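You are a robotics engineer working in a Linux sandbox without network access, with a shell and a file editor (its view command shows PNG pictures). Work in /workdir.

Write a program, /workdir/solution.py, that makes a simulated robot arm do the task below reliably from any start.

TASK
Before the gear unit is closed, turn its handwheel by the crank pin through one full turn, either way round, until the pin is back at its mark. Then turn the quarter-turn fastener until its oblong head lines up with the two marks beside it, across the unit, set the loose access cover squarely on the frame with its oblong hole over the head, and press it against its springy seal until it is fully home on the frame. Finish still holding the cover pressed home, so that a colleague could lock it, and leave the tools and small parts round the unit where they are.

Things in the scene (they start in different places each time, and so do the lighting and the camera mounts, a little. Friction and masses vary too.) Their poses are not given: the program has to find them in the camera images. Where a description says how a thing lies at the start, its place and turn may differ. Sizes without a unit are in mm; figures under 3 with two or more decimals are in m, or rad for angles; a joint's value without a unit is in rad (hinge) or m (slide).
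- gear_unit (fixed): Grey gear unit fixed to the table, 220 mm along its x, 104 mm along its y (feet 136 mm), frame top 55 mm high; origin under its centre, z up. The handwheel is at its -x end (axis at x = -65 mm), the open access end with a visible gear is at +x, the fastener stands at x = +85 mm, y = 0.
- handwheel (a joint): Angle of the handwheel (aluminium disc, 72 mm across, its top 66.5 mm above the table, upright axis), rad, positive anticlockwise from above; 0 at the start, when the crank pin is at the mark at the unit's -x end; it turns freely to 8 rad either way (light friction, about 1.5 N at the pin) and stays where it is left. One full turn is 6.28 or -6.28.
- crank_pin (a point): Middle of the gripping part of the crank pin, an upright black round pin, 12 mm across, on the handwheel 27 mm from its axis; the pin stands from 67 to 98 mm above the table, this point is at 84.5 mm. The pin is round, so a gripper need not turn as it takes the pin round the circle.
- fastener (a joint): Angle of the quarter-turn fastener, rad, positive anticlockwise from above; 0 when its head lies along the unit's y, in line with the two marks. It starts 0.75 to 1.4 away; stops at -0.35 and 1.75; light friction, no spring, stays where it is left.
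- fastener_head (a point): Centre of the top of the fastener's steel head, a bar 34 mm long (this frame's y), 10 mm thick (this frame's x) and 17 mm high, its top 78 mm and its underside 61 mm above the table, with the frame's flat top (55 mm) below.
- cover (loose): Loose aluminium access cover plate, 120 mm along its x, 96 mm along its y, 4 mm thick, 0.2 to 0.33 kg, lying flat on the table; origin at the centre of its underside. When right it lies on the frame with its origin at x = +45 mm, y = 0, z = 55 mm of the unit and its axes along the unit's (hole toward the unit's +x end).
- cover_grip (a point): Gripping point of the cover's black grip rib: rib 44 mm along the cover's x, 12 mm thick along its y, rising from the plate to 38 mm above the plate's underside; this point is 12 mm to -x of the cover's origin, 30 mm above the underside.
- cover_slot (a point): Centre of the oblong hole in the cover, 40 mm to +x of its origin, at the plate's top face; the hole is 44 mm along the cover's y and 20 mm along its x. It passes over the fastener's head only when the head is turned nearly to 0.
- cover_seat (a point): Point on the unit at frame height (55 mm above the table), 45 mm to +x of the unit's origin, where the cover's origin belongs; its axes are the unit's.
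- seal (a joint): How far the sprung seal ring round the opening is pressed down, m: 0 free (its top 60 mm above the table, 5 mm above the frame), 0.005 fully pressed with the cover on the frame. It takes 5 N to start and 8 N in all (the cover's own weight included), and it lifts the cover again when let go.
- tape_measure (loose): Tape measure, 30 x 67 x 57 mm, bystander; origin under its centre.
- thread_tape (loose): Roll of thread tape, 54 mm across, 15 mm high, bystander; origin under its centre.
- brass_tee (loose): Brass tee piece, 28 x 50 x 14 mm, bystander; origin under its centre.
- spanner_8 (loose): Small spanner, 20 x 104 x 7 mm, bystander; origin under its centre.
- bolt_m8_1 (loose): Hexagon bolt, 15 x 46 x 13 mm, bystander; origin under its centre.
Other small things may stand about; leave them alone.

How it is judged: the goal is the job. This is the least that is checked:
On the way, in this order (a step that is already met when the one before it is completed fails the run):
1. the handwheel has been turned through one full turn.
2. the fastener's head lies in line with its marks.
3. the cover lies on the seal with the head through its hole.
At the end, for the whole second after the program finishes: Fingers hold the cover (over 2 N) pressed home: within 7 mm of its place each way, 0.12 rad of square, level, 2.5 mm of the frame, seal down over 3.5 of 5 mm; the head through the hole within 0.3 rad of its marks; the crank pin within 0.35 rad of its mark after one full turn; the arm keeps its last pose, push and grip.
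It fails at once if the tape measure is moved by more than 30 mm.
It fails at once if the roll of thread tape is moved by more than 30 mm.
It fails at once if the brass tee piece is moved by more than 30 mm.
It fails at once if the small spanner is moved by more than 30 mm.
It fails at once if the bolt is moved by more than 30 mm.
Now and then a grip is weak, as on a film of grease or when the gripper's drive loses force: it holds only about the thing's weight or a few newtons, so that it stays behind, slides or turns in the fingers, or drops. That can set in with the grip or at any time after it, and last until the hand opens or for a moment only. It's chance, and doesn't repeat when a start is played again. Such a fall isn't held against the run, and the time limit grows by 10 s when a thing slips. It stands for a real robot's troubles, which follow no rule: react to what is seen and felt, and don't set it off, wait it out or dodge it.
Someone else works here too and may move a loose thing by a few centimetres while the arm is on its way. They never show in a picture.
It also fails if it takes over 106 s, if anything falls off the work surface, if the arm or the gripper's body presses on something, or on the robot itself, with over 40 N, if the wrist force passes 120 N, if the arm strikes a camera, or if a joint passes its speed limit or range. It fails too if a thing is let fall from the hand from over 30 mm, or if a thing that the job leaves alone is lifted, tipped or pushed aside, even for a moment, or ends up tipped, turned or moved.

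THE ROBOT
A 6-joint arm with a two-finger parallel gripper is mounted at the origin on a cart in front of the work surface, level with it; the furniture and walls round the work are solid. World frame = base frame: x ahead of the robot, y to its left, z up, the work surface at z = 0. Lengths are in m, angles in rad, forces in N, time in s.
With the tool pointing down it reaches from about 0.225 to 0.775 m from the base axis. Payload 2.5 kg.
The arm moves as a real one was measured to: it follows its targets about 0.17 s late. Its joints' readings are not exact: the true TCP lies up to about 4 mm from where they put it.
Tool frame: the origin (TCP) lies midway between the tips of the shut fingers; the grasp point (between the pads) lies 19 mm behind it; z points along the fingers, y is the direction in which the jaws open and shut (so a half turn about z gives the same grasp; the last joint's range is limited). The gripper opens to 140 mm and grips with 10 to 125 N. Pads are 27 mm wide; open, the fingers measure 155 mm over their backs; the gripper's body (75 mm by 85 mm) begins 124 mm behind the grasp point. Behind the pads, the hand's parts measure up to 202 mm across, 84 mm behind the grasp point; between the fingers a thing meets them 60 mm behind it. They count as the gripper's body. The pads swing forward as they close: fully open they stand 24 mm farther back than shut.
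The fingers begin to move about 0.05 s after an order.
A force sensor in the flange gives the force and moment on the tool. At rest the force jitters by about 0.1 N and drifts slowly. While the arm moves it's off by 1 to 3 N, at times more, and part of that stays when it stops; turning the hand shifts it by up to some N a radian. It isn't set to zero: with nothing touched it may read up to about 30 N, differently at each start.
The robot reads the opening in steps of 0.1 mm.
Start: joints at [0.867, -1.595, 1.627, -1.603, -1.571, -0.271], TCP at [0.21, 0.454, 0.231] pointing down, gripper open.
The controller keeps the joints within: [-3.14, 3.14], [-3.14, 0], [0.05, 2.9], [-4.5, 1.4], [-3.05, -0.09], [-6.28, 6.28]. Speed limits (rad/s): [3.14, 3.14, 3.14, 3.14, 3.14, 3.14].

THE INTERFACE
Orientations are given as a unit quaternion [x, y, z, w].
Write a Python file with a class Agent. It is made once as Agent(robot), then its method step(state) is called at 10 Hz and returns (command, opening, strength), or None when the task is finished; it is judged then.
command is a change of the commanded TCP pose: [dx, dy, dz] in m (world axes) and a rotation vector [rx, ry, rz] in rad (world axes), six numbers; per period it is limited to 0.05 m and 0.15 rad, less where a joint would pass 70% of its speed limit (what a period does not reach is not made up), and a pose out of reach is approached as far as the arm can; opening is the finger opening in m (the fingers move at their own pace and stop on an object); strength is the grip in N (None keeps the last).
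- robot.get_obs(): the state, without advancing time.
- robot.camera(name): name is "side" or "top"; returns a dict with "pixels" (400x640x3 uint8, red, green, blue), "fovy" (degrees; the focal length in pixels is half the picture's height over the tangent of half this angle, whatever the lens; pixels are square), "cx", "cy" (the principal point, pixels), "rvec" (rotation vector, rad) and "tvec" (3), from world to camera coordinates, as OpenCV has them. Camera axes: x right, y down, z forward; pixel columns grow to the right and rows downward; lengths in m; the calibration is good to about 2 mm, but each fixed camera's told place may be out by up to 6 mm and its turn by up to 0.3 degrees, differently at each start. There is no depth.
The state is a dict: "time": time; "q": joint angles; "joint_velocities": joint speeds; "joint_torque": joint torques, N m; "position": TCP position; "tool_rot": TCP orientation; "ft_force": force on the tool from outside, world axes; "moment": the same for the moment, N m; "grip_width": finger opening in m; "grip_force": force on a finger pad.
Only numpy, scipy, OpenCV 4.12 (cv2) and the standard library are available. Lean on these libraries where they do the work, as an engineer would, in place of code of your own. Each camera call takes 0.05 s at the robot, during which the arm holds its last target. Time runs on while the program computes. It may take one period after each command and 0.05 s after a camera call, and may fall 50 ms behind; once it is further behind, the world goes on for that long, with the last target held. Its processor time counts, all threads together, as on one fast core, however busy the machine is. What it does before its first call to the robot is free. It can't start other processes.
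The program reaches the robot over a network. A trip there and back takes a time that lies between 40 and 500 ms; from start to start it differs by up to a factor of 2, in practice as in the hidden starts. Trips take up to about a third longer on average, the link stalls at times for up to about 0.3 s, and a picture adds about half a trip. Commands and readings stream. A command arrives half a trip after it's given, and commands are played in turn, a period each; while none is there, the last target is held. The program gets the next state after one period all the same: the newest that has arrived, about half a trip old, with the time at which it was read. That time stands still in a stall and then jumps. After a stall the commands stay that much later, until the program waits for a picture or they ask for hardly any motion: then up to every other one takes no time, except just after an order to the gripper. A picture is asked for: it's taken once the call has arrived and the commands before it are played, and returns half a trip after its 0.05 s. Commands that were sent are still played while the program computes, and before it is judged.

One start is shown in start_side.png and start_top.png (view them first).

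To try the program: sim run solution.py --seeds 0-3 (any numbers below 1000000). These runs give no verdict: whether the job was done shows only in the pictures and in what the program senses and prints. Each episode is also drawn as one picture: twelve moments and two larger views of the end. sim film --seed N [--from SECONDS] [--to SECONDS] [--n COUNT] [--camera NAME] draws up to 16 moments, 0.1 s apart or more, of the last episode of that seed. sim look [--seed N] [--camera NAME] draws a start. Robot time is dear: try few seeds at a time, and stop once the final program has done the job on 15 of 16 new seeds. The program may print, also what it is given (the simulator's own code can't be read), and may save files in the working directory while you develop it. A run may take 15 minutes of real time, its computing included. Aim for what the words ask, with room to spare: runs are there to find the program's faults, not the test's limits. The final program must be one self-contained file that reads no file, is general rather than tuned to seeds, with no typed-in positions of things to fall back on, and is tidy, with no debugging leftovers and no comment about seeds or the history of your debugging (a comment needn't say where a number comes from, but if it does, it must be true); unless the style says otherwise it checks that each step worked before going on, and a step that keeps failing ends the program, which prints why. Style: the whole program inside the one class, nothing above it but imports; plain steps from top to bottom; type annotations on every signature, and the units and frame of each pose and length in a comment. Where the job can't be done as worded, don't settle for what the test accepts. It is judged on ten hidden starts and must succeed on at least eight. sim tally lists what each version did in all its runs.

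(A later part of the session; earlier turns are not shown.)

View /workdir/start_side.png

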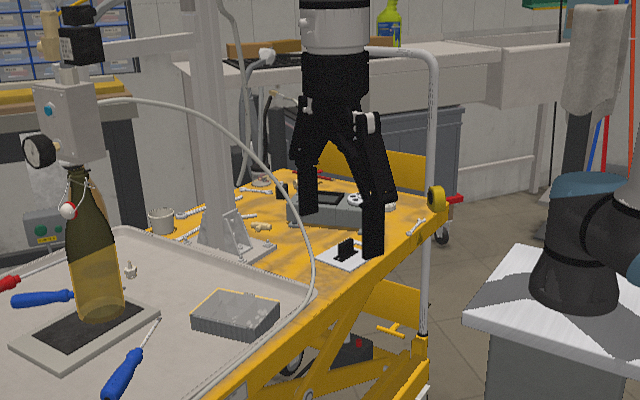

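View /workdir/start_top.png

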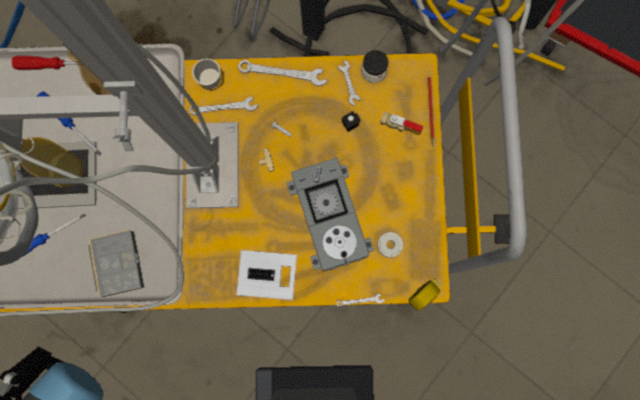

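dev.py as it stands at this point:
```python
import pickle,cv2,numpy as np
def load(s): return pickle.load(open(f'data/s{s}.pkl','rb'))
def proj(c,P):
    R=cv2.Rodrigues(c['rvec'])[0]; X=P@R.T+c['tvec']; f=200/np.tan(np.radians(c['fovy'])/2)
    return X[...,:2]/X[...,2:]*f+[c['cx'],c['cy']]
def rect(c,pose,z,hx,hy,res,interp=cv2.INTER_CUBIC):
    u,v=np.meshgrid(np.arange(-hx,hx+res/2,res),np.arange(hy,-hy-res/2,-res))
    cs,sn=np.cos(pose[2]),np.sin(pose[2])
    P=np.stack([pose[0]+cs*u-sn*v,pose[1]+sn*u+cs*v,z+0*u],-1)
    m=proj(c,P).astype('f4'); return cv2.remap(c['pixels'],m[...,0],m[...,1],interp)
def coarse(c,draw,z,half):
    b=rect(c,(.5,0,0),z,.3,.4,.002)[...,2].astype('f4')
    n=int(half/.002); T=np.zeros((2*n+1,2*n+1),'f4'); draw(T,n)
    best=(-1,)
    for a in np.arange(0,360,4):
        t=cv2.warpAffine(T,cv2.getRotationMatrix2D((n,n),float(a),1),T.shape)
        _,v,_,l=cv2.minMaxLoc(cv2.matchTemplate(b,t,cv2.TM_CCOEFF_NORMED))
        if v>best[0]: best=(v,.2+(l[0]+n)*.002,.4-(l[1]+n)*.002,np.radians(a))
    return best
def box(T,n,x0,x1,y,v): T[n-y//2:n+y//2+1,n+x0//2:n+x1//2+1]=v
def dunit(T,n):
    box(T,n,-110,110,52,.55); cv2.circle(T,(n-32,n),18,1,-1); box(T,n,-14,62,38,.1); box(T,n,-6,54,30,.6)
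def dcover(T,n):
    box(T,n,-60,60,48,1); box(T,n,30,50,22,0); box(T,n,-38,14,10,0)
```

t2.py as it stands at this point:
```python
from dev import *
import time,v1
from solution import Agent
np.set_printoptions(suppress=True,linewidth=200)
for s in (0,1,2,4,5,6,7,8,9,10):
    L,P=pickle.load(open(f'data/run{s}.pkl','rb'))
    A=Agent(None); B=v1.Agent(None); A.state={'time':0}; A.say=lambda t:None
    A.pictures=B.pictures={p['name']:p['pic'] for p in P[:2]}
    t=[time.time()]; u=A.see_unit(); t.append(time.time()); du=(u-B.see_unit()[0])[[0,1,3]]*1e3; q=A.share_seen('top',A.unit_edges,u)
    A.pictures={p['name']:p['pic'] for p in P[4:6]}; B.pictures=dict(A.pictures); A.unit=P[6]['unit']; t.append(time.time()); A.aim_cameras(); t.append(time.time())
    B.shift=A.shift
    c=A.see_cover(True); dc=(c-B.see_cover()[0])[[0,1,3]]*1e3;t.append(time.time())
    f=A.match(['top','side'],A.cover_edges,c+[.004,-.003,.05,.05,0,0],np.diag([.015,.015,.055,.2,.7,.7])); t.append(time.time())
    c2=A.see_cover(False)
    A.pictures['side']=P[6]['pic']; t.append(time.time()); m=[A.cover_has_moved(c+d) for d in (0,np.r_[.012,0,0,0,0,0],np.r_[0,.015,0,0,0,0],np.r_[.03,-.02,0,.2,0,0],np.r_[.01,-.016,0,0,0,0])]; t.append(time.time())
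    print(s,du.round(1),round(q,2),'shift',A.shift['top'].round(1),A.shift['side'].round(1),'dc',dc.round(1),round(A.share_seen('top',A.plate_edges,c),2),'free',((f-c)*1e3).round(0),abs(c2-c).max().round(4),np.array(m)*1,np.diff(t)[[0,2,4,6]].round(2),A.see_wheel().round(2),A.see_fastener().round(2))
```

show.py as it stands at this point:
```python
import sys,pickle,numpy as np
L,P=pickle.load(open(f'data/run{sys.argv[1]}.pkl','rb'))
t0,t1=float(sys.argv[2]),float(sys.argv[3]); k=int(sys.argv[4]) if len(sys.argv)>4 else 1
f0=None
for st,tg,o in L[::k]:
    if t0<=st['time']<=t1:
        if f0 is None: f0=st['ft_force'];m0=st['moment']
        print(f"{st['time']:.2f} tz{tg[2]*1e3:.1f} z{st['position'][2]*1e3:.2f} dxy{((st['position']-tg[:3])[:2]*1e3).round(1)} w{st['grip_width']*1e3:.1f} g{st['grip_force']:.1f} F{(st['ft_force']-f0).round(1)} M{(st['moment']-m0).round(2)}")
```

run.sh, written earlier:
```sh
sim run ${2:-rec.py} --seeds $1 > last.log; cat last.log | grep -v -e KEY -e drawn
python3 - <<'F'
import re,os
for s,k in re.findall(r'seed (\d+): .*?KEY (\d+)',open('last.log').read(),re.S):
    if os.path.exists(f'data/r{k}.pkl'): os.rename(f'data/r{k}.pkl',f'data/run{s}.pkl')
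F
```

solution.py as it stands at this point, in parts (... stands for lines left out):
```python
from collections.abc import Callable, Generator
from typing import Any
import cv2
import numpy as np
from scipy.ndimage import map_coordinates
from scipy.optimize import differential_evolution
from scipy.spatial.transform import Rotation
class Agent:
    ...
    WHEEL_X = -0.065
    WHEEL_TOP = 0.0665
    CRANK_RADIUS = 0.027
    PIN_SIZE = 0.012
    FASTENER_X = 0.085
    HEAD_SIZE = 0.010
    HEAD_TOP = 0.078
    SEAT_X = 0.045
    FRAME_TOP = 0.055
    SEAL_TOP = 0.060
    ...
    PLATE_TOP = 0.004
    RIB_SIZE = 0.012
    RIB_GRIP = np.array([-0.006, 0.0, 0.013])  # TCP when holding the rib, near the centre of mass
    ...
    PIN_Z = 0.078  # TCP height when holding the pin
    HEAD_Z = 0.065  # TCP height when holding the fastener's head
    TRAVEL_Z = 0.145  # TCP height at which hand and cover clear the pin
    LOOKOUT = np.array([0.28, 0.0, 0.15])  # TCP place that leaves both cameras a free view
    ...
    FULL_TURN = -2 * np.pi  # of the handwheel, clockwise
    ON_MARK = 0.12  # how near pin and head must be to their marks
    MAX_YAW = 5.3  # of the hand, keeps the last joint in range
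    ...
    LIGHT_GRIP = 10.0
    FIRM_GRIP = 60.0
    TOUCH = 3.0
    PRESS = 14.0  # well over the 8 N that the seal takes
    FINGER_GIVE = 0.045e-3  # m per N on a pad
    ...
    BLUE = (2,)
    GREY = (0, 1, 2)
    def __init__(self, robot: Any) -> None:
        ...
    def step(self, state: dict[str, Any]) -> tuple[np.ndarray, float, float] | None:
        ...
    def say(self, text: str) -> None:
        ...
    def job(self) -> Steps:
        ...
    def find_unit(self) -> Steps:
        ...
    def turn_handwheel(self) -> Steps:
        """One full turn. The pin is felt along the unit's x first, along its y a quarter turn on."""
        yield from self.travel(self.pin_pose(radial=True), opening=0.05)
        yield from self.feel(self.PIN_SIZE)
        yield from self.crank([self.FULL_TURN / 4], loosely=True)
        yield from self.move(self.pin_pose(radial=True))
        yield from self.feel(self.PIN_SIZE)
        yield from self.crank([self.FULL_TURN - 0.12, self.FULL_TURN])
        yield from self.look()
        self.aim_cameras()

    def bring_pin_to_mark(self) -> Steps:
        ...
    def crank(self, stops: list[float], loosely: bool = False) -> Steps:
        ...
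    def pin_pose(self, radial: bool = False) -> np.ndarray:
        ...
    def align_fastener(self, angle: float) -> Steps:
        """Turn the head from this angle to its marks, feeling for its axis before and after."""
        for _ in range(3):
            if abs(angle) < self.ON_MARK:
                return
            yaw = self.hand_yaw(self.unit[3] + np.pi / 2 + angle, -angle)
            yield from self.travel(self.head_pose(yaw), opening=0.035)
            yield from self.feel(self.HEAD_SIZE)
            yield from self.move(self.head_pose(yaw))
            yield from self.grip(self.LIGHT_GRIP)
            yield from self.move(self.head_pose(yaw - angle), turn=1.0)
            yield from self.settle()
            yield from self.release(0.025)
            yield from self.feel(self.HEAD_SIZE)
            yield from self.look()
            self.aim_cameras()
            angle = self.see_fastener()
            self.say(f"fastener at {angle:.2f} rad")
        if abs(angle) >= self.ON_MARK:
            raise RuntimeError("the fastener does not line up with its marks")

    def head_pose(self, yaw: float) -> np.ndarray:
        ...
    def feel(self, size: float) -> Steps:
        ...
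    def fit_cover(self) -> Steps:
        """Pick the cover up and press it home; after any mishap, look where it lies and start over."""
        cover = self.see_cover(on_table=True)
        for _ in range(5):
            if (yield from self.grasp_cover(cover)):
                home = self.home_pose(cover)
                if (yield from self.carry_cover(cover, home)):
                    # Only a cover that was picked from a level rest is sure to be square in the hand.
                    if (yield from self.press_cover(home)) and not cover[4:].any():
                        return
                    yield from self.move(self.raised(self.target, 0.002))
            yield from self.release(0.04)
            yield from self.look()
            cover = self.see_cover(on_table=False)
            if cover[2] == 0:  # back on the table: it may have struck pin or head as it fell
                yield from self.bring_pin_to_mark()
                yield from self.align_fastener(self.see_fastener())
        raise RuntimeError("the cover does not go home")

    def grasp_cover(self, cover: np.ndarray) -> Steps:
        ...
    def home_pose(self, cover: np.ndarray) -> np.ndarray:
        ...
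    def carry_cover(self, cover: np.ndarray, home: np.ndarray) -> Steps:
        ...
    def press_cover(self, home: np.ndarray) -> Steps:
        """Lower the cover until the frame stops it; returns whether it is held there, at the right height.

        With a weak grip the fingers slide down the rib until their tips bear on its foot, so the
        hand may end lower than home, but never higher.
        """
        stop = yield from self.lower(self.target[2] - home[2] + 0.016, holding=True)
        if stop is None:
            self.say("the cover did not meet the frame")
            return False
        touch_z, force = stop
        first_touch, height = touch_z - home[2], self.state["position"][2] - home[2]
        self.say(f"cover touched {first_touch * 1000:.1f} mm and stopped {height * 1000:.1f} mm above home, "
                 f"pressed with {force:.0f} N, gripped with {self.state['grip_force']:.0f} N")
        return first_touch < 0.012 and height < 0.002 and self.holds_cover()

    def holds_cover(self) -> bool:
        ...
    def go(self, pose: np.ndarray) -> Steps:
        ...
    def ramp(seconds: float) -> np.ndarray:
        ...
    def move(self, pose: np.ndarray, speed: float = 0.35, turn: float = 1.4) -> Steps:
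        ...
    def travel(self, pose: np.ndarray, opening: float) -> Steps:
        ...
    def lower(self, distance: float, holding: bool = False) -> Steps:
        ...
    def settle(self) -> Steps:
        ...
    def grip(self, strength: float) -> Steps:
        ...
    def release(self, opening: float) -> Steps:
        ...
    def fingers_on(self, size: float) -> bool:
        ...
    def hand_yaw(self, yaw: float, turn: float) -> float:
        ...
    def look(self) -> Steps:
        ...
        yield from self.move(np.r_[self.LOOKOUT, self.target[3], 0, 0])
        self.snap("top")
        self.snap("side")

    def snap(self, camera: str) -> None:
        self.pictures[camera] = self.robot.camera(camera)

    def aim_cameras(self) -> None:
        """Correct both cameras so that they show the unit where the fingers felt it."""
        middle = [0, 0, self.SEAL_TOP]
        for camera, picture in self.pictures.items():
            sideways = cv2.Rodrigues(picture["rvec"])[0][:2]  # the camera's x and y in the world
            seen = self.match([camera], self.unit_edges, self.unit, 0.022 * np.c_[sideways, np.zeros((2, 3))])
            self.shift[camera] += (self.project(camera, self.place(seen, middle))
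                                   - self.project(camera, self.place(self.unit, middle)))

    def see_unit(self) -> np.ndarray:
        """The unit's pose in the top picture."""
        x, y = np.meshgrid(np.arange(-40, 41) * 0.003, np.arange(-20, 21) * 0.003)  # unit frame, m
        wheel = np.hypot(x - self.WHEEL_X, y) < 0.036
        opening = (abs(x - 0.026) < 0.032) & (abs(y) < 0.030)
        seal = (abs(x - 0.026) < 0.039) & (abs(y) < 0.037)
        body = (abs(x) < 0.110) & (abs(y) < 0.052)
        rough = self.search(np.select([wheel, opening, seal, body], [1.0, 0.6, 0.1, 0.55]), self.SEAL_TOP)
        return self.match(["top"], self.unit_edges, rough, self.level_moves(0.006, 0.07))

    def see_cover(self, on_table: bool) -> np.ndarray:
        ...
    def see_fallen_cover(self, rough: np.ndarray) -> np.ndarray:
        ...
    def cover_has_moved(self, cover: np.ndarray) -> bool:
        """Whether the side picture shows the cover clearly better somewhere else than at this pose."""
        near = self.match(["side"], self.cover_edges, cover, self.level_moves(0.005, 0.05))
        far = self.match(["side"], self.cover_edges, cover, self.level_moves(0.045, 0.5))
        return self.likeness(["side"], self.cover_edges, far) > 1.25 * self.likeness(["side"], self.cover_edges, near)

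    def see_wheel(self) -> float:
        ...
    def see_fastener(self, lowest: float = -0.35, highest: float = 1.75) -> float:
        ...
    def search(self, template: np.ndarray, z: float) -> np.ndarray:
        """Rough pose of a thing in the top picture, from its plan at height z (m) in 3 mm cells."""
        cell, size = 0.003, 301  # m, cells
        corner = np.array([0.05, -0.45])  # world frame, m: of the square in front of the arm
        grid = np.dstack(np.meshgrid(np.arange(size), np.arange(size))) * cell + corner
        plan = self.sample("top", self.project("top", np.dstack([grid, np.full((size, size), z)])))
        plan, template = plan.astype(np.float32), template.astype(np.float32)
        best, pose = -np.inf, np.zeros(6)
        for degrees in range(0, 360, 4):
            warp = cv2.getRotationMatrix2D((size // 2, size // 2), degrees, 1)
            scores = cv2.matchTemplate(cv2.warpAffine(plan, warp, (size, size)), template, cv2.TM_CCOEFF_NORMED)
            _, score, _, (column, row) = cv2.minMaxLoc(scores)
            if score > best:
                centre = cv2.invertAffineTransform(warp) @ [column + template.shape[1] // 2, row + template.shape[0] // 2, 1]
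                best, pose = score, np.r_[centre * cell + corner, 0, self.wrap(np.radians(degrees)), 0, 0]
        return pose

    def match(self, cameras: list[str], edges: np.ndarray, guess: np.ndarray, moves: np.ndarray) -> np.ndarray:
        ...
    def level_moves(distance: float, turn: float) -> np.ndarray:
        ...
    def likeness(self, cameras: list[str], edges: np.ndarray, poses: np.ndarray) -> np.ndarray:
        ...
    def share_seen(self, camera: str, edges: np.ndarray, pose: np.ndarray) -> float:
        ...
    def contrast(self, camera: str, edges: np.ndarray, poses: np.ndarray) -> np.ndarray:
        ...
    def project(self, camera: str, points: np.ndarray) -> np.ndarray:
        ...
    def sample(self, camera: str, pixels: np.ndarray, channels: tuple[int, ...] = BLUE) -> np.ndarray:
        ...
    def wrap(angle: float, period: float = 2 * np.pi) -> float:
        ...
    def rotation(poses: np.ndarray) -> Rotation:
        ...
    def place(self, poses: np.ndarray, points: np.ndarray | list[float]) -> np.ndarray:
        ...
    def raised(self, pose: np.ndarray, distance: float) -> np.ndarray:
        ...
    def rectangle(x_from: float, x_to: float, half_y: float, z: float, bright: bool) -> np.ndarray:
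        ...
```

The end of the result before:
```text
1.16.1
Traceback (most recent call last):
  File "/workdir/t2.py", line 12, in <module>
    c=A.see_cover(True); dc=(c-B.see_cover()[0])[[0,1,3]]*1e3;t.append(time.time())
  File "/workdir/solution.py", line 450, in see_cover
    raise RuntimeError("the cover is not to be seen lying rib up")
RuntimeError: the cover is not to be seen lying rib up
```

```bash
cd /workdir; cat > t5.py <<'E'
from dev import *
from solution import Agent
L,P=pickle.load(open('data/run0.pkl','rb')); print([(p['name'],round(p['t'],1)) for p in P])
A=Agent(None); A.state={'time':0}
A.pictures={p['name']:p['pic'] for p in P[4:6]};A.unit=P[6]['unit'];print(A.unit,A.see_unit()); A.aim_cameras(); print(A.shift)
try: A.see_cover(True)
except Exception as e: print(e)
E
python3 t5.py
```

```text
[('top', 1.6), ('side', 1.6), ('top', 22.8), ('side', 22.8), ('top', 34.3), ('side', 34.3), ('side', 39.4), ('side', 45.8), ('side', 52.0)]
[ 0.56832516 -0.17482766  0.         -0.29449976  0.          0.        ] [ 0.0756997  -0.22631495  0.          1.40156769  0.          0.        ]
{'top': array([ 1.69684343, -1.30569863]), 'side': array([0.22215242, 4.68870958])}
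  0.0 s  cover at [ 0.031 -0.099  0.     1.122  0.     0.   ]
the cover is not to be seen lying rib up
```

```bash
cd /workdir; python3 - <<'E'
s=open('solution.py').read()
s=s.replace('''        best, pose = -np.inf, np.zeros(6)
''','''        grain = np.indices(plan.shape, np.float32).sum(axis=0) % 2 * 8  # a blank area has no defined correlation
        best, pose = -np.inf, np.zeros(6)
''').replace('cv2.warpAffine(plan, warp, (size, size)), template','cv2.warpAffine(plan, warp, (size, size)) + grain, template')
open('solution.py','w').write(s)
E
OMP_NUM_THREADS=1 python3 t2.py
```

```text
0 [-0.1  0.   0.1] 1.0 shift [ 1.7 -1.3] [0.2 4.7] dc [ 0.1 -0.2  2.1] 1.0 free [-1. -0.  1.  0. -7. -9.] 0.0004 [0 1 1 1 1] [0.76 0.23 2.02 1.93] 0.01 0.0
1 [ 0.1 -0.1  3.4] 1.0 shift [-2.2  2. ] [1.8 0.8] dc [-0.1 -0.1  5.3] 1.0 free [ -0.  -0.   2.   4. -18.  -7.] 0.0015 [0 0 1 1 1] [0.62 0.16 2.34 2.54] -0.02 0.0
2 [-0.1 -0.  -0.3] 1.0 shift [ 1.2 -2.5] [-2.5  2.5] dc [-0.   0.6  3.7] 1.0 free [ -0.  -0.   2.  -8. -31. -11.] 0.003 [0 1 1 1 1] [0.39 0.25 1.41 1.67] 0.02 -0.01
4 [-0.  -0.   3.3] 1.0 shift [0.9 3.1] [0.1 3. ] dc [ 0.1 -0.1  1.1] 1.0 free [ -1.  -1.   2.   5. -10.   4.] 0.0001 [0 1 1 1 1] [0.48 0.15 1.32 2.06] 0.01 0.01
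5 [0.1 0.  2.1] 1.0 shift [1.4 0.5] [0.7 0.8] dc [0.2 0.1 2.2] 1.0 free [-1. -0.  3. -3. -9.  1.] 0.0022 [0 1 1 1 1] [0.39 0.15 1.6  2.05] -0.01 0.01
6 [-0.   0.  -3.2] 1.0 shift [ 2.6 -0.7] [0.5 0. ] dc [ 0.  -0.   2.5] 1.0 free [  0.   0.   4.  -5.  15. -18.] 0.0014 [0 0 1 1 1] [0.4  0.14 1.33 2.12] 0.02 0.02
7 [ 0.1 -0.  -0.1] 1.0 shift [ 1.4 -1.3] [-1.1  0.9] dc [-0.1  0.1  2.6] 1.0 free [ -0.  -1.   3.  -7.   3. -23.] 0.0012 [0 1 1 1 0] [0.4  0.15 2.43 2.42] 0.01 0.01
8 [ 0.  -0.  -0.7] 1.0 shift [2.4 0.1] [ 2.8 -1.6] dc [-0.2 -0.1  7.2] 1.0 free [-1. -0.  3.  2. -7. -0.] 0.0014 [0 1 1 1 0] [0.64 0.24 1.84 2.16] 0.01 -0.01
9 [-0.   0.   1.9] 1.0 shift [ 0.3 -3.4] [-1.9  5.6] dc [-0.1  0.1 -0.2] 0.99 free [ 0. -0.  2. -2. -6. -8.] 0.0002 [0 1 1 1 1] [0.4  0.14 1.41 2.39] -0.0 -0.01
10 [-0.1  0.1  1.8] 1.0 shift [0.1 0.3] [-1.4  3. ] dc [ 0.   0.1 -1.9] 1.0 free [ -0.  -0.   1.  -2. -19. -29.] 0.0004 [0 1 1 1 1] [0.4  0.13 1.35 2.46] -0.02 0.01
```

```bash
cd /workdir; cat > t6.py <<'E'
from dev import *
from solution import Agent
np.set_printoptions(suppress=True,linewidth=200)
for s in (0,1,2,4,5,6,7,8,9,10):
    L,P=pickle.load(open(f'data/run{s}.pkl','rb'))
    A=Agent(None); A.say=lambda t:None
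    A.pictures={p['name']:p['pic'] for p in P[4:6]}; A.unit=P[6]['unit']; A.aim_cameras(); c=A.see_cover(True)
    A.pictures['side']=P[6]['pic']; o=[]
    for d in (0,np.r_[.012,0,0,0,0,0],np.r_[0,.015,0,0,0,0],np.r_[.03,-.02,0,.2,0,0],np.r_[.01,-.016,0,0,0,0],np.r_[-.01,.016,0,0,0,0]):
        near=A.match(['side'],A.cover_edges,c+d,A.level_moves(.005,.05)); far=A.match(['side'],A.cover_edges,c+d,A.level_moves(.045,.5))
        o.append('%.2f/%2.0f'%(A.likeness(['side'],A.cover_edges,far)/A.likeness(['side'],A.cover_edges,near),np.linalg.norm((far-c)[:2])*1e3))
    print(s,*o)
E
OMP_NUM_THREADS=1 python3 t6.py
```

```text
0 1.00/ 4 2.00/ 3 1.71/ 4 4.10/ 4 2.82/ 3 3.03/ 4
1 1.00/ 3 1.18/ 3 2.25/ 3 1.88/ 3 1.80/ 3 2.94/ 3
2 1.00/ 3 1.32/ 3 1.69/ 3 3.32/ 3 1.67/ 3 5.28/ 3
4 1.00/ 4 2.19/ 4 4.12/ 4 5.10/ 4 1.41/ 4 1.81/ 4
5 1.00/ 6 1.26/ 6 3.52/ 6 1.99/ 6 1.26/ 6 1.75/ 6
6 1.00/ 5 1.13/ 5 1.52/ 6 2.58/ 5 1.28/ 6 2.22/ 5
7 1.00/ 6 1.66/ 6 1.69/ 6 2.90/ 6 1.23/ 6 1.70/ 6
8 1.00/ 5 1.93/ 5 2.14/ 5 5.28/ 5 1.25/ 5 2.05/ 5
9 1.00/ 4 1.26/ 4 2.33/ 4 2.80/ 4 1.99/ 4 5.22/ 4
10 1.00/ 2 1.60/ 2 1.41/ 2 3.52/ 2 1.32/ 2 1.56/ 2
```

```bash
cd /workdir; python3 - <<'E'
s=open('solution.py').read()
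a=s.index('    def aim_cameras'); b=s.index('    def see_unit')
s=s[:a]+'''    def aim(self, camera: str, edges: np.ndarray, pose: np.ndarray) -> None:
        """Correct a camera so that it shows a thing with these edges at its known pose."""
        sideways = cv2.Rodrigues(self.pictures[camera]["rvec"])[0][:2]  # the camera's x and y in the world
        seen = self.match([camera], edges, pose, 0.022 * np.c_[sideways, np.zeros((2, 3))])
        self.shift[camera] += self.project(camera, seen[:3]) - self.project(camera, pose[:3])

'''+s[b:]
s=s.replace('self.aim_cameras()','self.aim("top", self.unit_edges, self.unit)')
s=s.replace('''        cover = self.see_cover(on_table=True)
''','''        cover = self.see_cover(on_table=True)
        self.aim("side", self.cover_edges, cover)
''')
s=s.replace('self.level_moves(0.005, 0.05))','self.level_moves(0.003, 0.05))').replace('> 1.25 * self.likeness','> 1.12 * self.likeness')
open('solution.py','w').write(s)
for f in ('t6.py',):
    t=open(f).read().replace("A.aim_cameras(); c=A.see_cover(True)","A.aim('top',A.unit_edges,A.unit); c=A.see_cover(True); A.aim('side',A.cover_edges,c)").replace('.005,.05','.003,.05')
    t=t.replace("    print(s,*o)","""    A.pictures['side']=P[8]['pic']; seat=np.r_[A.place(A.unit,[.045,0,.055]),A.unit[3:]]
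    f=A.match(['side'],A.cover_edges,seat,np.diag([.008,0,.008,0,0,0])[[0,2]])
    print(s,*o,((f-seat)[[0,2]]*1e3).round(1))""")
    open(f,'w').write(t)
E
OMP_NUM_THREADS=1 python3 t6.py
cat > drop.py <<'E'
# test harness: opens the fingers once on the way, to stand in for a dropped cover
import sys; sys.path.insert(0,'/workdir')
import numpy as np, rec
class Agent(rec.Agent):
    done=False; src=None
    def carry_cover(s,cover,home):
        s.src=s.target.copy(); s.home=home
        return (yield from super().carry_cover(cover,home))
    def step(s,st):
        r=super().step(st)
        if r and s.src is not None and not s.done:
            share=FRAC[s.key%len(FRAC)]
            p=st['position']; d=np.linalg.norm(p[:2]-s.src[:2])/np.linalg.norm(s.home[:2]-s.src[:2])
            if d>share and p[2]>.05:
                s.done=True; s.n=0; print('DROP at share',share,st['time'])
        if r and s.done:
            s.n+=1
            if s.n<5: r=(r[0],.02,r[2])
        return r
FRAC=[.25,.4,.55,.7,.9]
E
```

```bash
cd /workdir; bash run.sh 3; bash run.sh 11-14 drop.py
```

```text
0 1.00/ 1 2.35/ 1 1.60/ 1 3.98/ 1 5.02/ 1 5.13/ 1 [ 2.3 -0.4]
1 1.00/ 2 1.69/ 2 1.98/ 2 2.20/ 2 3.60/ 2 4.05/ 2 [ 0.7 -1.4]
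2 1.00/ 0 2.32/ 0 1.69/ 0 3.54/ 0 5.04/ 0 5.85/ 0 [-1.7  0.5]
4 1.00/ 1 2.48/ 1 3.29/ 1 5.22/ 1 1.81/ 1 1.75/ 1 [ 5.2 -0.4]
5 1.00/ 1 2.00/ 0 2.69/ 1 2.14/ 0 1.81/ 0 1.74/ 0 [ 1.  -0.5]
6 1.00/ 1 1.55/ 0 1.49/ 0 3.42/ 0 2.04/ 0 1.87/ 0 [-0.5 -0.1]
7 1.00/ 0 2.46/ 0 2.00/ 0 3.46/ 0 1.53/ 0 1.71/ 0 [ 1.8 -0.4]
8 1.00/ 1 2.34/ 0 3.28/ 0 5.69/ 1 1.92/ 1 1.87/ 1 [-0.4 -1. ]
9 1.00/ 1 1.73/ 1 2.25/ 1 3.73/ 1 4.37/ 1 6.33/ 1 [0.9 0.7]
10 1.00/ 2 2.18/ 2 1.37/ 2 3.62/ 2 1.74/ 2 1.70/ 2 [ 1.8 -0. ]
```

```text
seed 3: ran (51.33 s, 0.54 s of it while the program computed)
  peaks (forces smoothed over 0.04 s; joint_speed as a share of its limit): {'wrist_N': 21.44, 'joint_speed': 0.41}; upsets: ['cover was moved 25 mm at 2.6 s']
  printed:
     22.1 s  handwheel at -6.27 rad
     32.0 s  fastener at 0.01 rad
     32.0 s  cover at [0.458 0.115 0.    0.928 0.    0.   ]
     49.9 s  cover touched 6.5 mm and stopped 0.6 mm above home, pressed with 23 N, gripped with 63 N
     49.9 s  done: holding the cover pressed home
1 run
seed 11: ran (70.47 s, 1.33 s of it while the program computed)
  peaks (forces smoothed over 0.04 s; joint_speed as a share of its limit): {'wrist_N': 24.64, 'joint_speed': 0.55}
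  printed:
     22.3 s  handwheel at -6.27 rad
     32.6 s  fastener at 0.00 rad
     32.6 s  cover at [0.433 0.216 0.    3.067 0.    0.   ]
    DROP at share 0.55 44.8333
     47.0 s  the cover did not meet the frame
     49.1 s  cover at [ 0.534  0.004  0.    -0.765  0.     0.   ]
     49.1 s  handwheel at -6.27 rad
     69.0 s  cover touched 5.7 mm and stopped 0.1 mm above home, pressed with 23 N, gripped with 63 N
     69.0 s  done: holding the cover pressed home
seed 12: ran (62.27 s, 1.75 s of it while the program computed)
  peaks (forces smoothed over 0.04 s; joint_speed as a share of its limit): {'wrist_N': 20.86, 'joint_speed': 0.51}
  printed:
     23.5 s  handwheel at -6.27 rad
     34.5 s  fastener at 0.01 rad
     34.5 s  cover at [ 0.498  0.02   0.    -1.725  0.     0.   ]
    DROP at share 0.7 44.9833
     46.5 s  the cover did not meet the frame
     48.8 s  cover at [ 0.646 -0.172  0.06  -0.202  0.     0.   ]
     60.8 s  cover touched 6.1 mm and stopped 0.1 mm above home, pressed with 22 N, gripped with 64 N
     60.8 s  done: holding the cover pressed home
seed 13: ran (62.69 s, 4.1 s of it while the program computed)
  peaks (forces smoothed over 0.04 s; joint_speed as a share of its limit): {'wrist_N': 24.47, 'joint_speed': 0.41}; upsets: ['cover was moved 32 mm at 2.9 s']
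  printed:
     22.5 s  handwheel at -6.28 rad
     33.5 s  fastener at 0.01 rad
     33.5 s  cover at [ 0.462  0.126  0.    -1.007  0.     0.   ]
     42.0 s  no firm hold on the rib
     43.2 s  no firm hold on the rib
     45.7 s  cover at [ 0.463  0.127  0.    -1.01   0.     0.   ]
     45.7 s  handwheel at -6.28 rad
    DROP at share 0.55 57.0167
     57.4 s  the cover has slipped out of the fingers
     59.1 s  cover at [ 0.586 -0.298 -0.005  3.189  0.061 -0.044]
     59.1 s  giving up: the cover is not to be seen lying rib up
seed 14: ran (62.26 s, 1.78 s of it while the program computed)
  peaks (forces smoothed over 0.04 s; joint_speed as a share of its limit): {'wrist_N': 21.43, 'joint_speed': 0.42}
  printed:
     22.5 s  handwheel at -6.28 rad
     32.6 s  fastener at 0.01 rad
     32.6 s  cover at [0.531 0.067 0.    2.163 0.    0.   ]
    DROP at share 0.9 45.7667
     47.2 s  the cover did not meet the frame
     49.3 s  cover at [ 0.609 -0.092  0.06   0.226  0.     0.   ]
     60.8 s  cover touched 6.1 mm and stopped 0.1 mm above home, pressed with 23 N, gripped with 64 N
     60.8 s  done: holding the cover pressed home
4 run
```

```bash
cd /workdir; python3 show.py 13 40.5 45 1; python3 show.py 13 52 59 3; ls -t pics | head -5; python3 - <<'E'
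import pickle,cv2,numpy as np
rows=[]
for s,k in ((13,-2),(12,7),(14,7)):
    L,P=pickle.load(open(f'data/run{s}.pkl','rb'))
    rows.append(np.hstack([cv2.resize(P[k]['pic']['pixels'][70:320,200:500,::-1],None,fx=2.4,fy=2.4,interpolation=cv2.INTER_CUBIC),cv2.resize(P[k+1]['pic']['pixels'][140:290,260:460,::-1],None,fx=4,fy=4,interpolation=cv2.INTER_CUBIC)]))
cv2.imwrite('m.png',np.vstack(rows))
E
```

View /workdir/m.png

```text
40.54 tz14.3 z18.28 dxy[-0.  0.] w40.0 g0.0 F[0. 0. 0.] M[0. 0. 0.]
40.64 tz13.5 z17.47 dxy[-0.  0.] w40.0 g0.0 F[-0.2  0.3  0.1] M[-0.01  0.    0.  ]
40.74 tz13.0 z16.76 dxy[-0.  0.] w40.0 g0.0 F[-0.   0.5 -0. ] M[-0.    0.01  0.03]
40.84 tz13.0 z16.04 dxy[-0.  0.] w40.0 g0.0 F[ 0.2  1.5 -0.2] M[0.   0.   0.02]
40.93 tz13.0 z15.33 dxy[0. 0.] w40.0 g0.0 F[0.  0.9 0.1] M[0.   0.   0.02]
41.04 tz13.0 z14.42 dxy[-0.  0.] w40.0 g0.0 F[-0.2  1.  -0.2] M[0.02 0.   0.  ]
41.14 tz13.0 z13.68 dxy[-0.  0.] w40.0 g0.0 F[ 0.   1.5 -0.1] M[0.01 0.02 0.01]
41.23 tz13.0 z13.26 dxy[-0.  0.] w40.0 g0.0 F[-0.5  0.9 -0.1] M[ 0.01 -0.    0.01]
41.34 tz13.0 z13.06 dxy[-0.  0.] w40.0 g0.0 F[-0.4  0.9 -0.2] M[ 0.01 -0.    0.01]
41.43 tz13.0 z13.02 dxy[-0.  0.] w40.0 g0.0 F[-0.3  0.8  0.1] M[0.   0.01 0.02]
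41.54 tz13.0 z13.01 dxy[0. 0.] w19.7 g0.0 F[-0.   0.9 -0.3] M[-0.01  0.01  0.  ]
41.64 tz13.0 z13.22 dxy[ 0.1 -0. ] w9.5 g59.9 F[-1.1  0.7  5. ] M[-0.03  0.46  0.02]
41.73 tz13.0 z13.23 dxy[0.2 0. ] w9.5 g59.8 F[-1.4  0.9  4.2] M[0.   0.31 0.02]
41.83 tz13.0 z13.10 dxy[0.1 0. ] w11.1 g20.6 F[0.1 0.6 1.5] M[-0.01 -0.16  0.03]
41.94 tz13.0 z13.07 dxy[ 0.1 -0. ] w11.3 g16.1 F[-0.2  1.   1.1] M[-0.    0.03  0.03]
42.04 tz13.0 z13.07 dxy[ 0.1 -0. ] w11.3 g16.0 F[0.3 1.1 1.1] M[-0.    0.04  0.02]
42.13 tz13.0 z13.07 dxy[ 0.1 -0. ] w11.3 g16.0 F[-0.1  1.   1.1] M[-0.01  0.04  0.02]
42.24 tz13.0 z13.07 dxy[ 0.1 -0. ] w11.3 g16.0 F[-0.1  0.9  1.2] M[-0.    0.04  0.01]
42.34 tz13.0 z13.01 dxy[0. 0.] w31.6 g0.0 F[-0.1  0.8  0.5] M[0.   0.01 0.01]
42.44 tz13.0 z13.00 dxy[0. 0.] w40.0 g0.0 F[-0.4  1.2 -0. ] M[0.   0.01 0.01]
42.54 tz13.0 z13.00 dxy[0. 0.] w40.0 g0.0 F[ 0.2  0.8 -0.1] M[-0.    0.    0.03]
42.64 tz13.0 z13.00 dxy[0. 0.] w40.0 g0.0 F[-0.   0.9 -0.2] M[-0.01  0.    0.03]
42.73 tz13.0 z13.00 dxy[0. 0.] w21.8 g0.0 F[ 0.2  1.5 -0.1] M[0.   0.   0.02]
42.84 tz13.0 z13.24 dxy[0.2 0. ] w9.4 g60.6 F[-1.   1.1  4.3] M[0.05 0.27 0.02]
42.93 tz13.0 z13.25 dxy[0.2 0. ] w9.4 g60.5 F[-0.7  1.   4. ] M[0.05 0.18 0.02]
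43.04 tz13.0 z13.10 dxy[0.1 0. ] w11.2 g19.0 F[0.1 1.  0.8] M[ 0.04 -0.05  0.02]
43.14 tz13.0 z13.08 dxy[0.1 0. ] w11.3 g14.9 F[0.2 0.8 1.2] M[ 0.04 -0.03  0.03]
43.24 tz13.0 z13.08 dxy[0.1 0. ] w11.3 g14.9 F[0.1 1.1 1.3] M[ 0.04 -0.03  0.02]
43.34 tz13.0 z13.08 dxy[0.1 0. ] w11.3 g14.9 F[-0.   1.1  1.2] M[ 0.02 -0.05  0.01]
43.44 tz13.0 z13.08 dxy[0.1 0. ] w11.3 g14.9 F[0.5 0.8 0.9] M[ 0.04 -0.05  0.01]
43.53 tz13.0 z13.01 dxy[0. 0.] w29.5 g0.0 F[ 0.2  1.1 -0.1] M[ 0.01 -0.01  0.03]
43.64 tz13.0 z13.00 dxy[0. 0.] w40.0 g0.0 F[0.6 1.3 0.4] M[-0.    0.01  0.03]
43.74 tz17.7 z13.00 dxy[0. 0.] w40.0 g0.0 F[ 0.8  1.2 -0.4] M[0.01 0.01 0.02]
43.84 tz27.1 z13.00 dxy[0. 0.] w40.0 g0.0 F[0.4 1.2 0.2] M[0.   0.01 0.02]
43.93 tz41.3 z13.00 dxy[0. 0.] w40.0 g0.0 F[ 0.5  0.9 -0.1] M[-0.01  0.    0.03]
44.04 tz60.1 z14.17 dxy[-0.1 -0. ] w40.0 g0.0 F[ 0.3  1.2 -1.4] M[0.02 0.   0.01]
44.14 tz79.0 z18.72 dxy[-0.1 -0. ] w40.0 g0.0 F[-0.5  0.3 -0.8] M[ 0.03  0.02 -0.01]
44.24 tz97.9 z27.56 dxy[-0.1 -0. ] w40.0 g0.0 F[-0.8  0.7 -1.5] M[ 0.03  0.01 -0.  ]
44.34 tz116.7 z40.97 dxy[ 0.1 -0. ] w40.0 g0.0 F[-1.6  0.1 -2. ] M[0.04 0.04 0.  ]
44.44 tz130.9 z57.90 dxy[ 0.3 -0. ] w40.0 g0.0 F[-0.3  0.3 -0.9] M[ 0.01 -0.    0.02]
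44.54 tz140.3 z76.18 dxy[0.4 0. ] w40.0 g0.0 F[ 0.3  0.2 -0.6] M[0.02 0.01 0.01]
44.64 tz145.0 z94.86 dxy[0.5 0. ] w40.0 g0.0 F[-0.5 -0.6 -1.5] M[0.04 0.02 0.01]
44.74 tz145.2 z112.52 dxy[6.9 4.7] w40.0 g0.0 F[-1.   1.2 -1. ] M[0.01 0.   0.01]
44.83 tz145.5 z125.80 dxy[19.6 14. ] w40.0 g0.0 F[-0.9  1.4 -0. ] M[0.   0.01 0.01]
44.94 tz146.1 z136.85 dxy[38.6 28. ] w40.0 g0.0 F[-1.2  0.9 -0.9] M[ 0.04 -0.01  0.  ]
52.02 tz33.1 z37.09 dxy[0. 0.] w40.0 g0.0 F[0. 0. 0.] M[0. 0. 0.]
52.32 tz29.8 z33.81 dxy[0. 0.] w40.0 g0.0 F[-0.3  0.6 -0.1] M[-0.    0.01  0.01]
52.62 tz26.6 z30.55 dxy[0. 0.] w40.0 g0.0 F[ 0.3  0.1 -0.3] M[0.01 0.01 0.01]
52.92 tz23.4 z27.37 dxy[0. 0.] w40.0 g0.0 F[-0.4  0.8 -0.4] M[ 0.   -0.01 -0.  ]
53.22 tz20.2 z24.15 dxy[-0.  0.] w40.0 g0.0 F[-0.3  0.5 -0. ] M[ 0. -0.  0.]
53.51 tz17.0 z21.03 dxy[0. 0.] w40.0 g0.0 F[0.1 0.9 0.8] M[-0.   -0.02  0.  ]
53.82 tz13.8 z17.81 dxy[0. 0.] w40.0 g0.0 F[ 0.3  0.4 -0.1] M[-0.   -0.02  0.  ]
54.12 tz13.0 z14.61 dxy[-0.  0.] w40.0 g0.0 F[ 0.4  0.7 -0. ] M[-0.    0.    0.01]
54.42 tz13.0 z13.06 dxy[-0.  0.] w40.0 g0.0 F[0.1 0.6 0.1] M[ 0.   -0.    0.01]
54.72 tz13.0 z13.23 dxy[0.2 0. ] w9.5 g59.9 F[-1.5  0.7  4.7] M[-0.    0.43  0.  ]
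55.02 tz27.1 z13.24 dxy[0.2 0. ] w9.5 g59.9 F[-1.2  0.6  4.7] M[ 0.    0.44 -0.  ]
55.31 tz79.0 z20.93 dxy[-0.4 -0. ] w9.5 g59.1 F[ 0.9 -0.5 -4.9] M[ 0.02  0.02 -0.  ]
55.62 tz130.9 z65.20 dxy[0.2 0. ] w9.5 g59.1 F[ 0.1  1.1 -3.7] M[0.   0.01 0.  ]
55.92 tz145.0 z118.77 dxy[-3.1  5.1] w9.5 g59.1 F[-0.   1.  -3.9] M[ 0.03  0.01 -0.02]
56.22 tz145.0 z143.13 dxy[-32.3  48. ] w9.5 g59.1 F[ 0.5  0.7 -2.8] M[0.16 0.1  0.01]
56.52 tz145.0 z144.86 dxy[-49.8  74.4] w9.5 g59.1 F[-0.   2.1 -3.7] M[0.07 0.03 0.05]
56.82 tz145.0 z144.93 dxy[-50.9  76.4] w9.5 g59.1 F[ 0.6 -0.5 -3.3] M[ 0.01 -0.04  0.09]
57.12 tz145.0 z144.98 dxy[-47.5  71.3] w9.5 g59.1 F[ 1.1  1.2 -2.9] M[ 0.04 -0.07  0.14]
57.41 tz145.0 z145.16 dxy[-20.   30.3] w20.0 g0.0 F[ 2.4  0.2 -0.4] M[-0.01 -0.11  0.16]
57.72 tz145.1 z144.92 dxy[ 6.4 -0.6] w39.9 g0.0 F[ 2.1 -1.3 -0.8] M[ 0.02 -0.09  0.18]
58.02 tz146.1 z144.94 dxy[ 74.4 -24.2] w40.0 g0.0 F[ 3.  -0.7 -0.6] M[ 0.04 -0.2   0.15]
58.31 tz147.5 z146.30 dxy[118.8 -38.8] w40.0 g0.0 F[ 3.3  0.4 -0. ] M[ 0.05 -0.15  0.16]
58.61 tz148.9 z148.44 dxy[122.  -39.9] w40.0 g0.0 F[ 2.8 -1.3 -0.2] M[ 0.07 -0.07  0.15]
58.92 tz149.9 z150.12 dxy[ 95.7 -31.4] w40.0 g0.0 F[ 2.  -0.8 -0.7] M[ 0.08 -0.06  0.14]
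film_33_14.png
film_33_13.png
film_33_12.png
film_33_11.png
film_29_3.png
```

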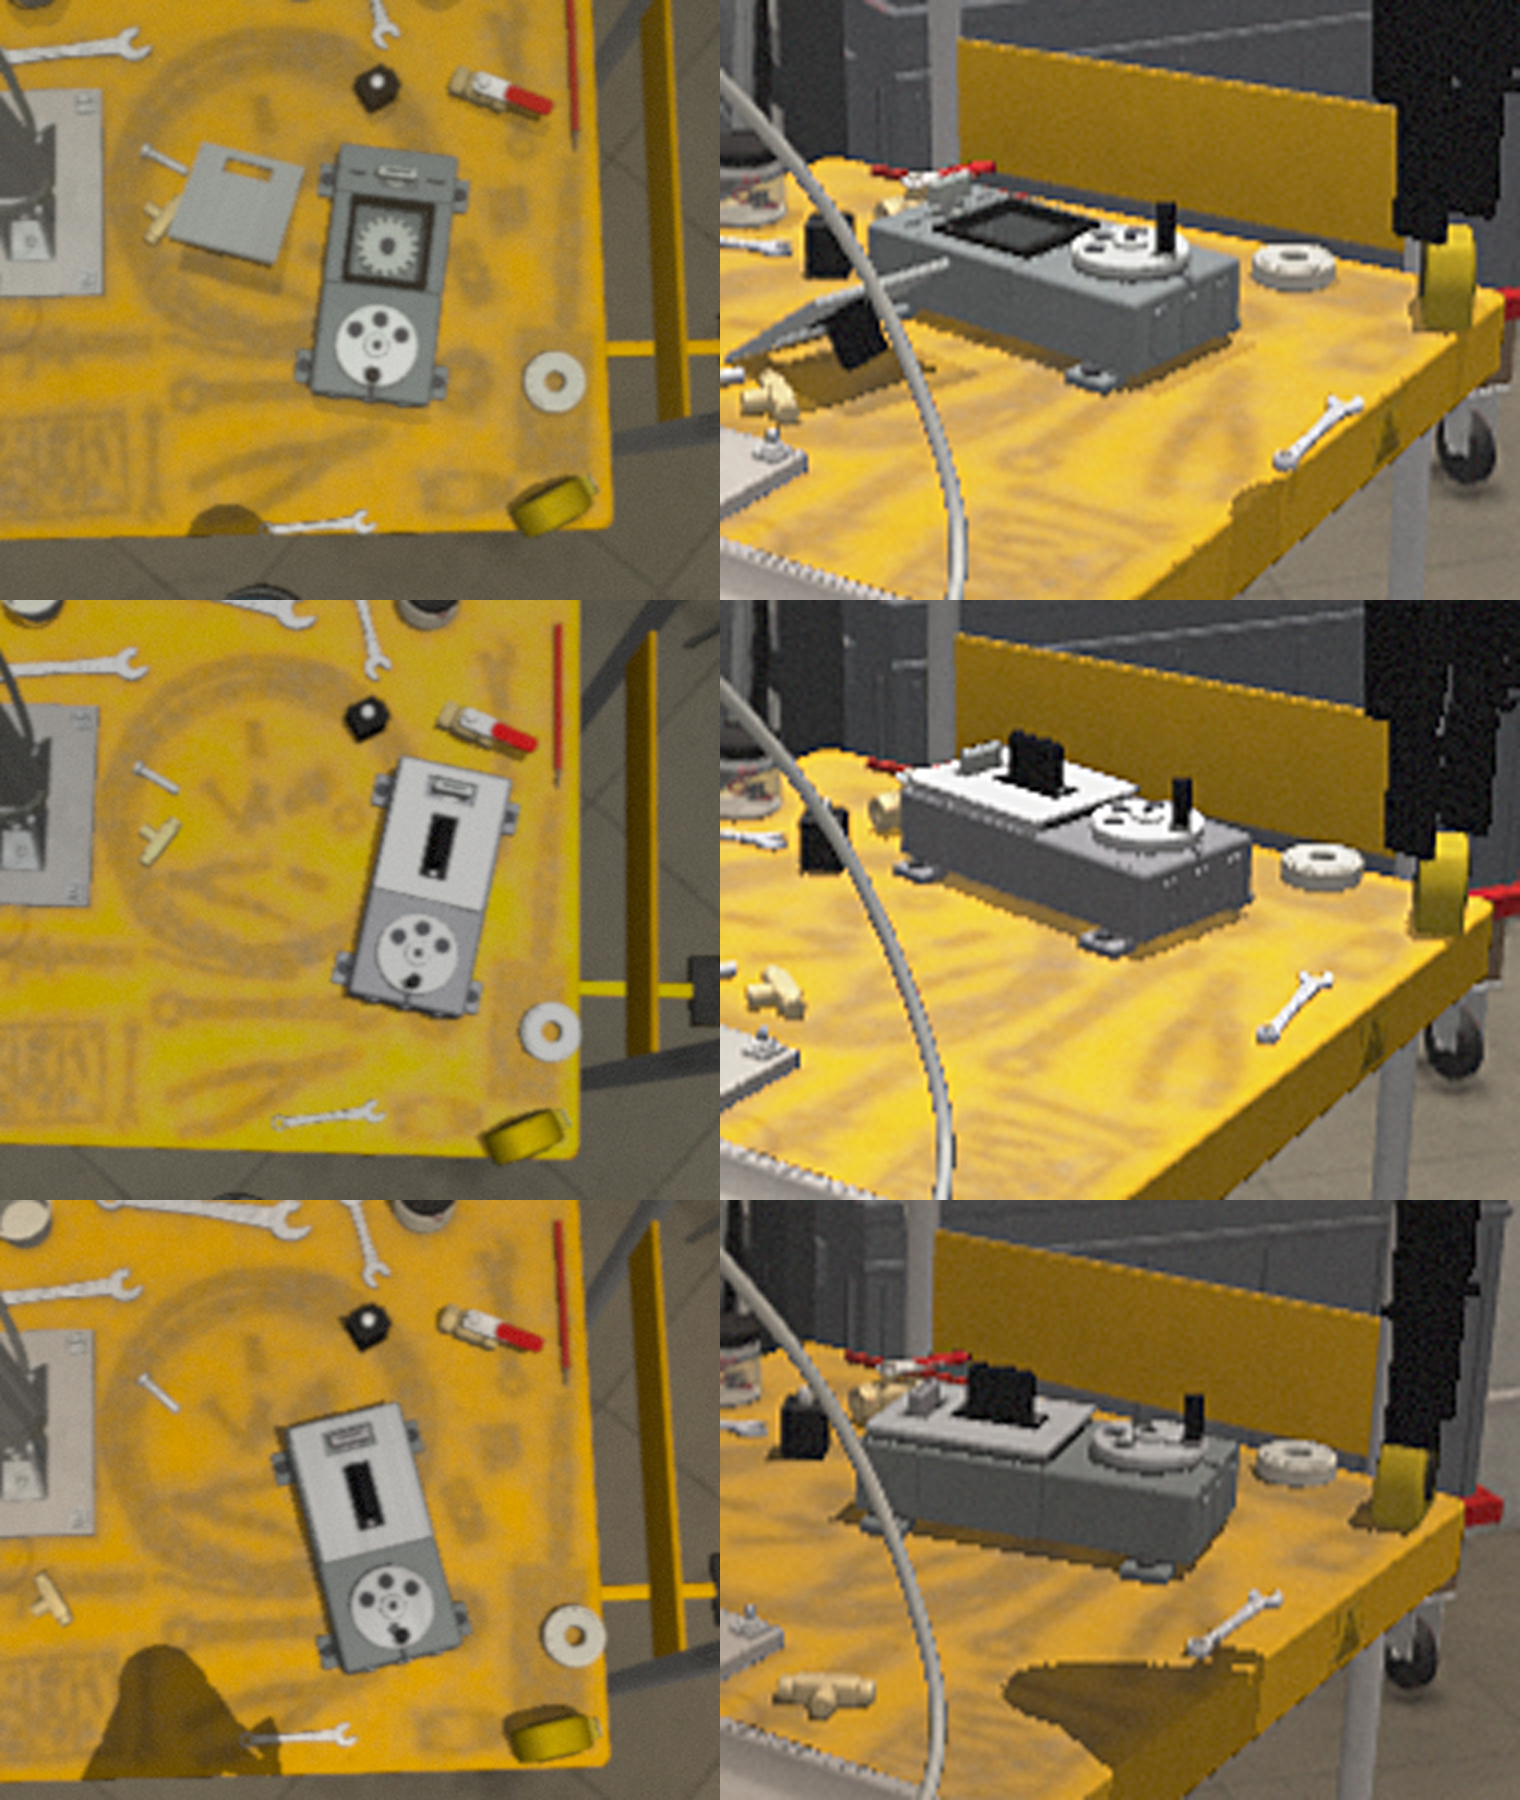

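```bash
cd /workdir; python3 - <<'E'
s=open('solution.py').read()
s=s.replace('''            self.say("the cover did not meet the frame")
''','''            self.say("the cover met nothing" if self.fingers_on(self.RIB_SIZE) else "the cover has slipped out of the fingers")
''')
open('solution.py','w').write(s)
H='''import sys; sys.path.insert(0,'/workdir')
import numpy as np, rec
class Agent(rec.Agent):
    first=True
'''
open('ta.py','w').write(H+'''    def home_pose(s,c):
        h=super().home_pose(c)
        if s.first: s.first=False; h[:2]+=[.011,.004]
        return h
''')
open('tb.py','w').write(H+'''    def home_pose(s,c):
        h=super().home_pose(c)
        if s.first: s.first=False; h[:3]=s.place(s.unit,[.02,.066,h[2]]); h[3]+=.5
        return h
    def press_cover(s,h):
        r=yield from super().press_cover(h)
        s.n=getattr(s,'n',0)+1
        return r and s.n>1
''')
open('tc.py','w').write(H+'''    def lower(s,d,holding=False):
        if s.first and not holding: s.first=False; d-=.013
        return (yield from super().lower(d,holding))
    def crank(s,stops,loosely=False):
        if len(stops)==2: stops=[-5.0]
        yield from super().crank(stops,loosely)
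''')
E
bash run.sh 15 ta.py;bash run.sh 16 tb.py;bash run.sh 17 tc.py
```

```text
seed 15: ran (83.45 s, 1.68 s of it while the program computed)
  peaks (forces smoothed over 0.04 s; joint_speed as a share of its limit): {'wrist_N': 23.88, 'joint_speed': 0.41}
  printed:
     22.6 s  handwheel at -6.27 rad
     32.4 s  fastener at 0.00 rad
     32.4 s  cover at [0.457 0.141 0.    1.686 0.    0.   ]
     49.7 s  cover touched 27.1 mm and stopped 25.1 mm above home, pressed with 26 N, gripped with 68 N
     51.9 s  cover at [ 0.581 -0.06   0.073 -0.272 -0.068 -0.215]
     67.9 s  cover touched 6.1 mm and stopped 0.4 mm above home, pressed with 20 N, gripped with 62 N
     70.3 s  cover at [ 0.571 -0.064  0.06  -0.268  0.     0.   ]
     82.0 s  cover touched 5.9 mm and stopped 0.1 mm above home, pressed with 25 N, gripped with 64 N
     82.0 s  done: holding the cover pressed home
1 run
seed 16: ran (73.67 s, 1.48 s of it while the program computed)
  peaks (forces smoothed over 0.04 s; joint_speed as a share of its limit): {'wrist_N': 20.87, 'joint_speed': 0.41}; upsets: ['cover was moved 20 mm at 8.4 s']
  printed:
     22.4 s  handwheel at -6.25 rad
     32.3 s  fastener at 0.04 rad
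     32.3 s  cover at [0.461 0.18  0.    0.101 0.    0.   ]
     51.3 s  cover touched 5.8 mm and stopped 0.4 mm above home, pressed with 21 N, gripped with 62 N
     53.8 s  cover at [ 0.613  0.041  0.    -0.089  0.     0.   ]
     53.8 s  handwheel at -6.26 rad
     72.2 s  cover touched 6.2 mm and stopped 0.1 mm above home, pressed with 21 N, gripped with 63 N
     72.2 s  done: holding the cover pressed home
1 run
seed 17: ran (72.07 s, 1.37 s of it while the program computed)
  peaks (forces smoothed over 0.04 s; joint_speed as a share of its limit): {'wrist_N': 23.84, 'joint_speed': 0.41}
  printed:
     21.8 s  handwheel at -5.01 rad
     28.8 s  handwheel at -6.28 rad
     39.1 s  fastener at -0.01 rad
     39.1 s  cover at [0.463 0.076 0.    1.012 0.    0.   ]
     56.8 s  cover touched 19.5 mm and stopped 13.6 mm above home, pressed with 23 N, gripped with 61 N
     59.3 s  cover at [ 0.579 -0.116  0.06  -0.077  0.     0.   ]
     70.6 s  cover touched 6.4 mm and stopped 0.1 mm above home, pressed with 24 N, gripped with 64 N
     70.6 s  done: holding the cover pressed home
1 run
```

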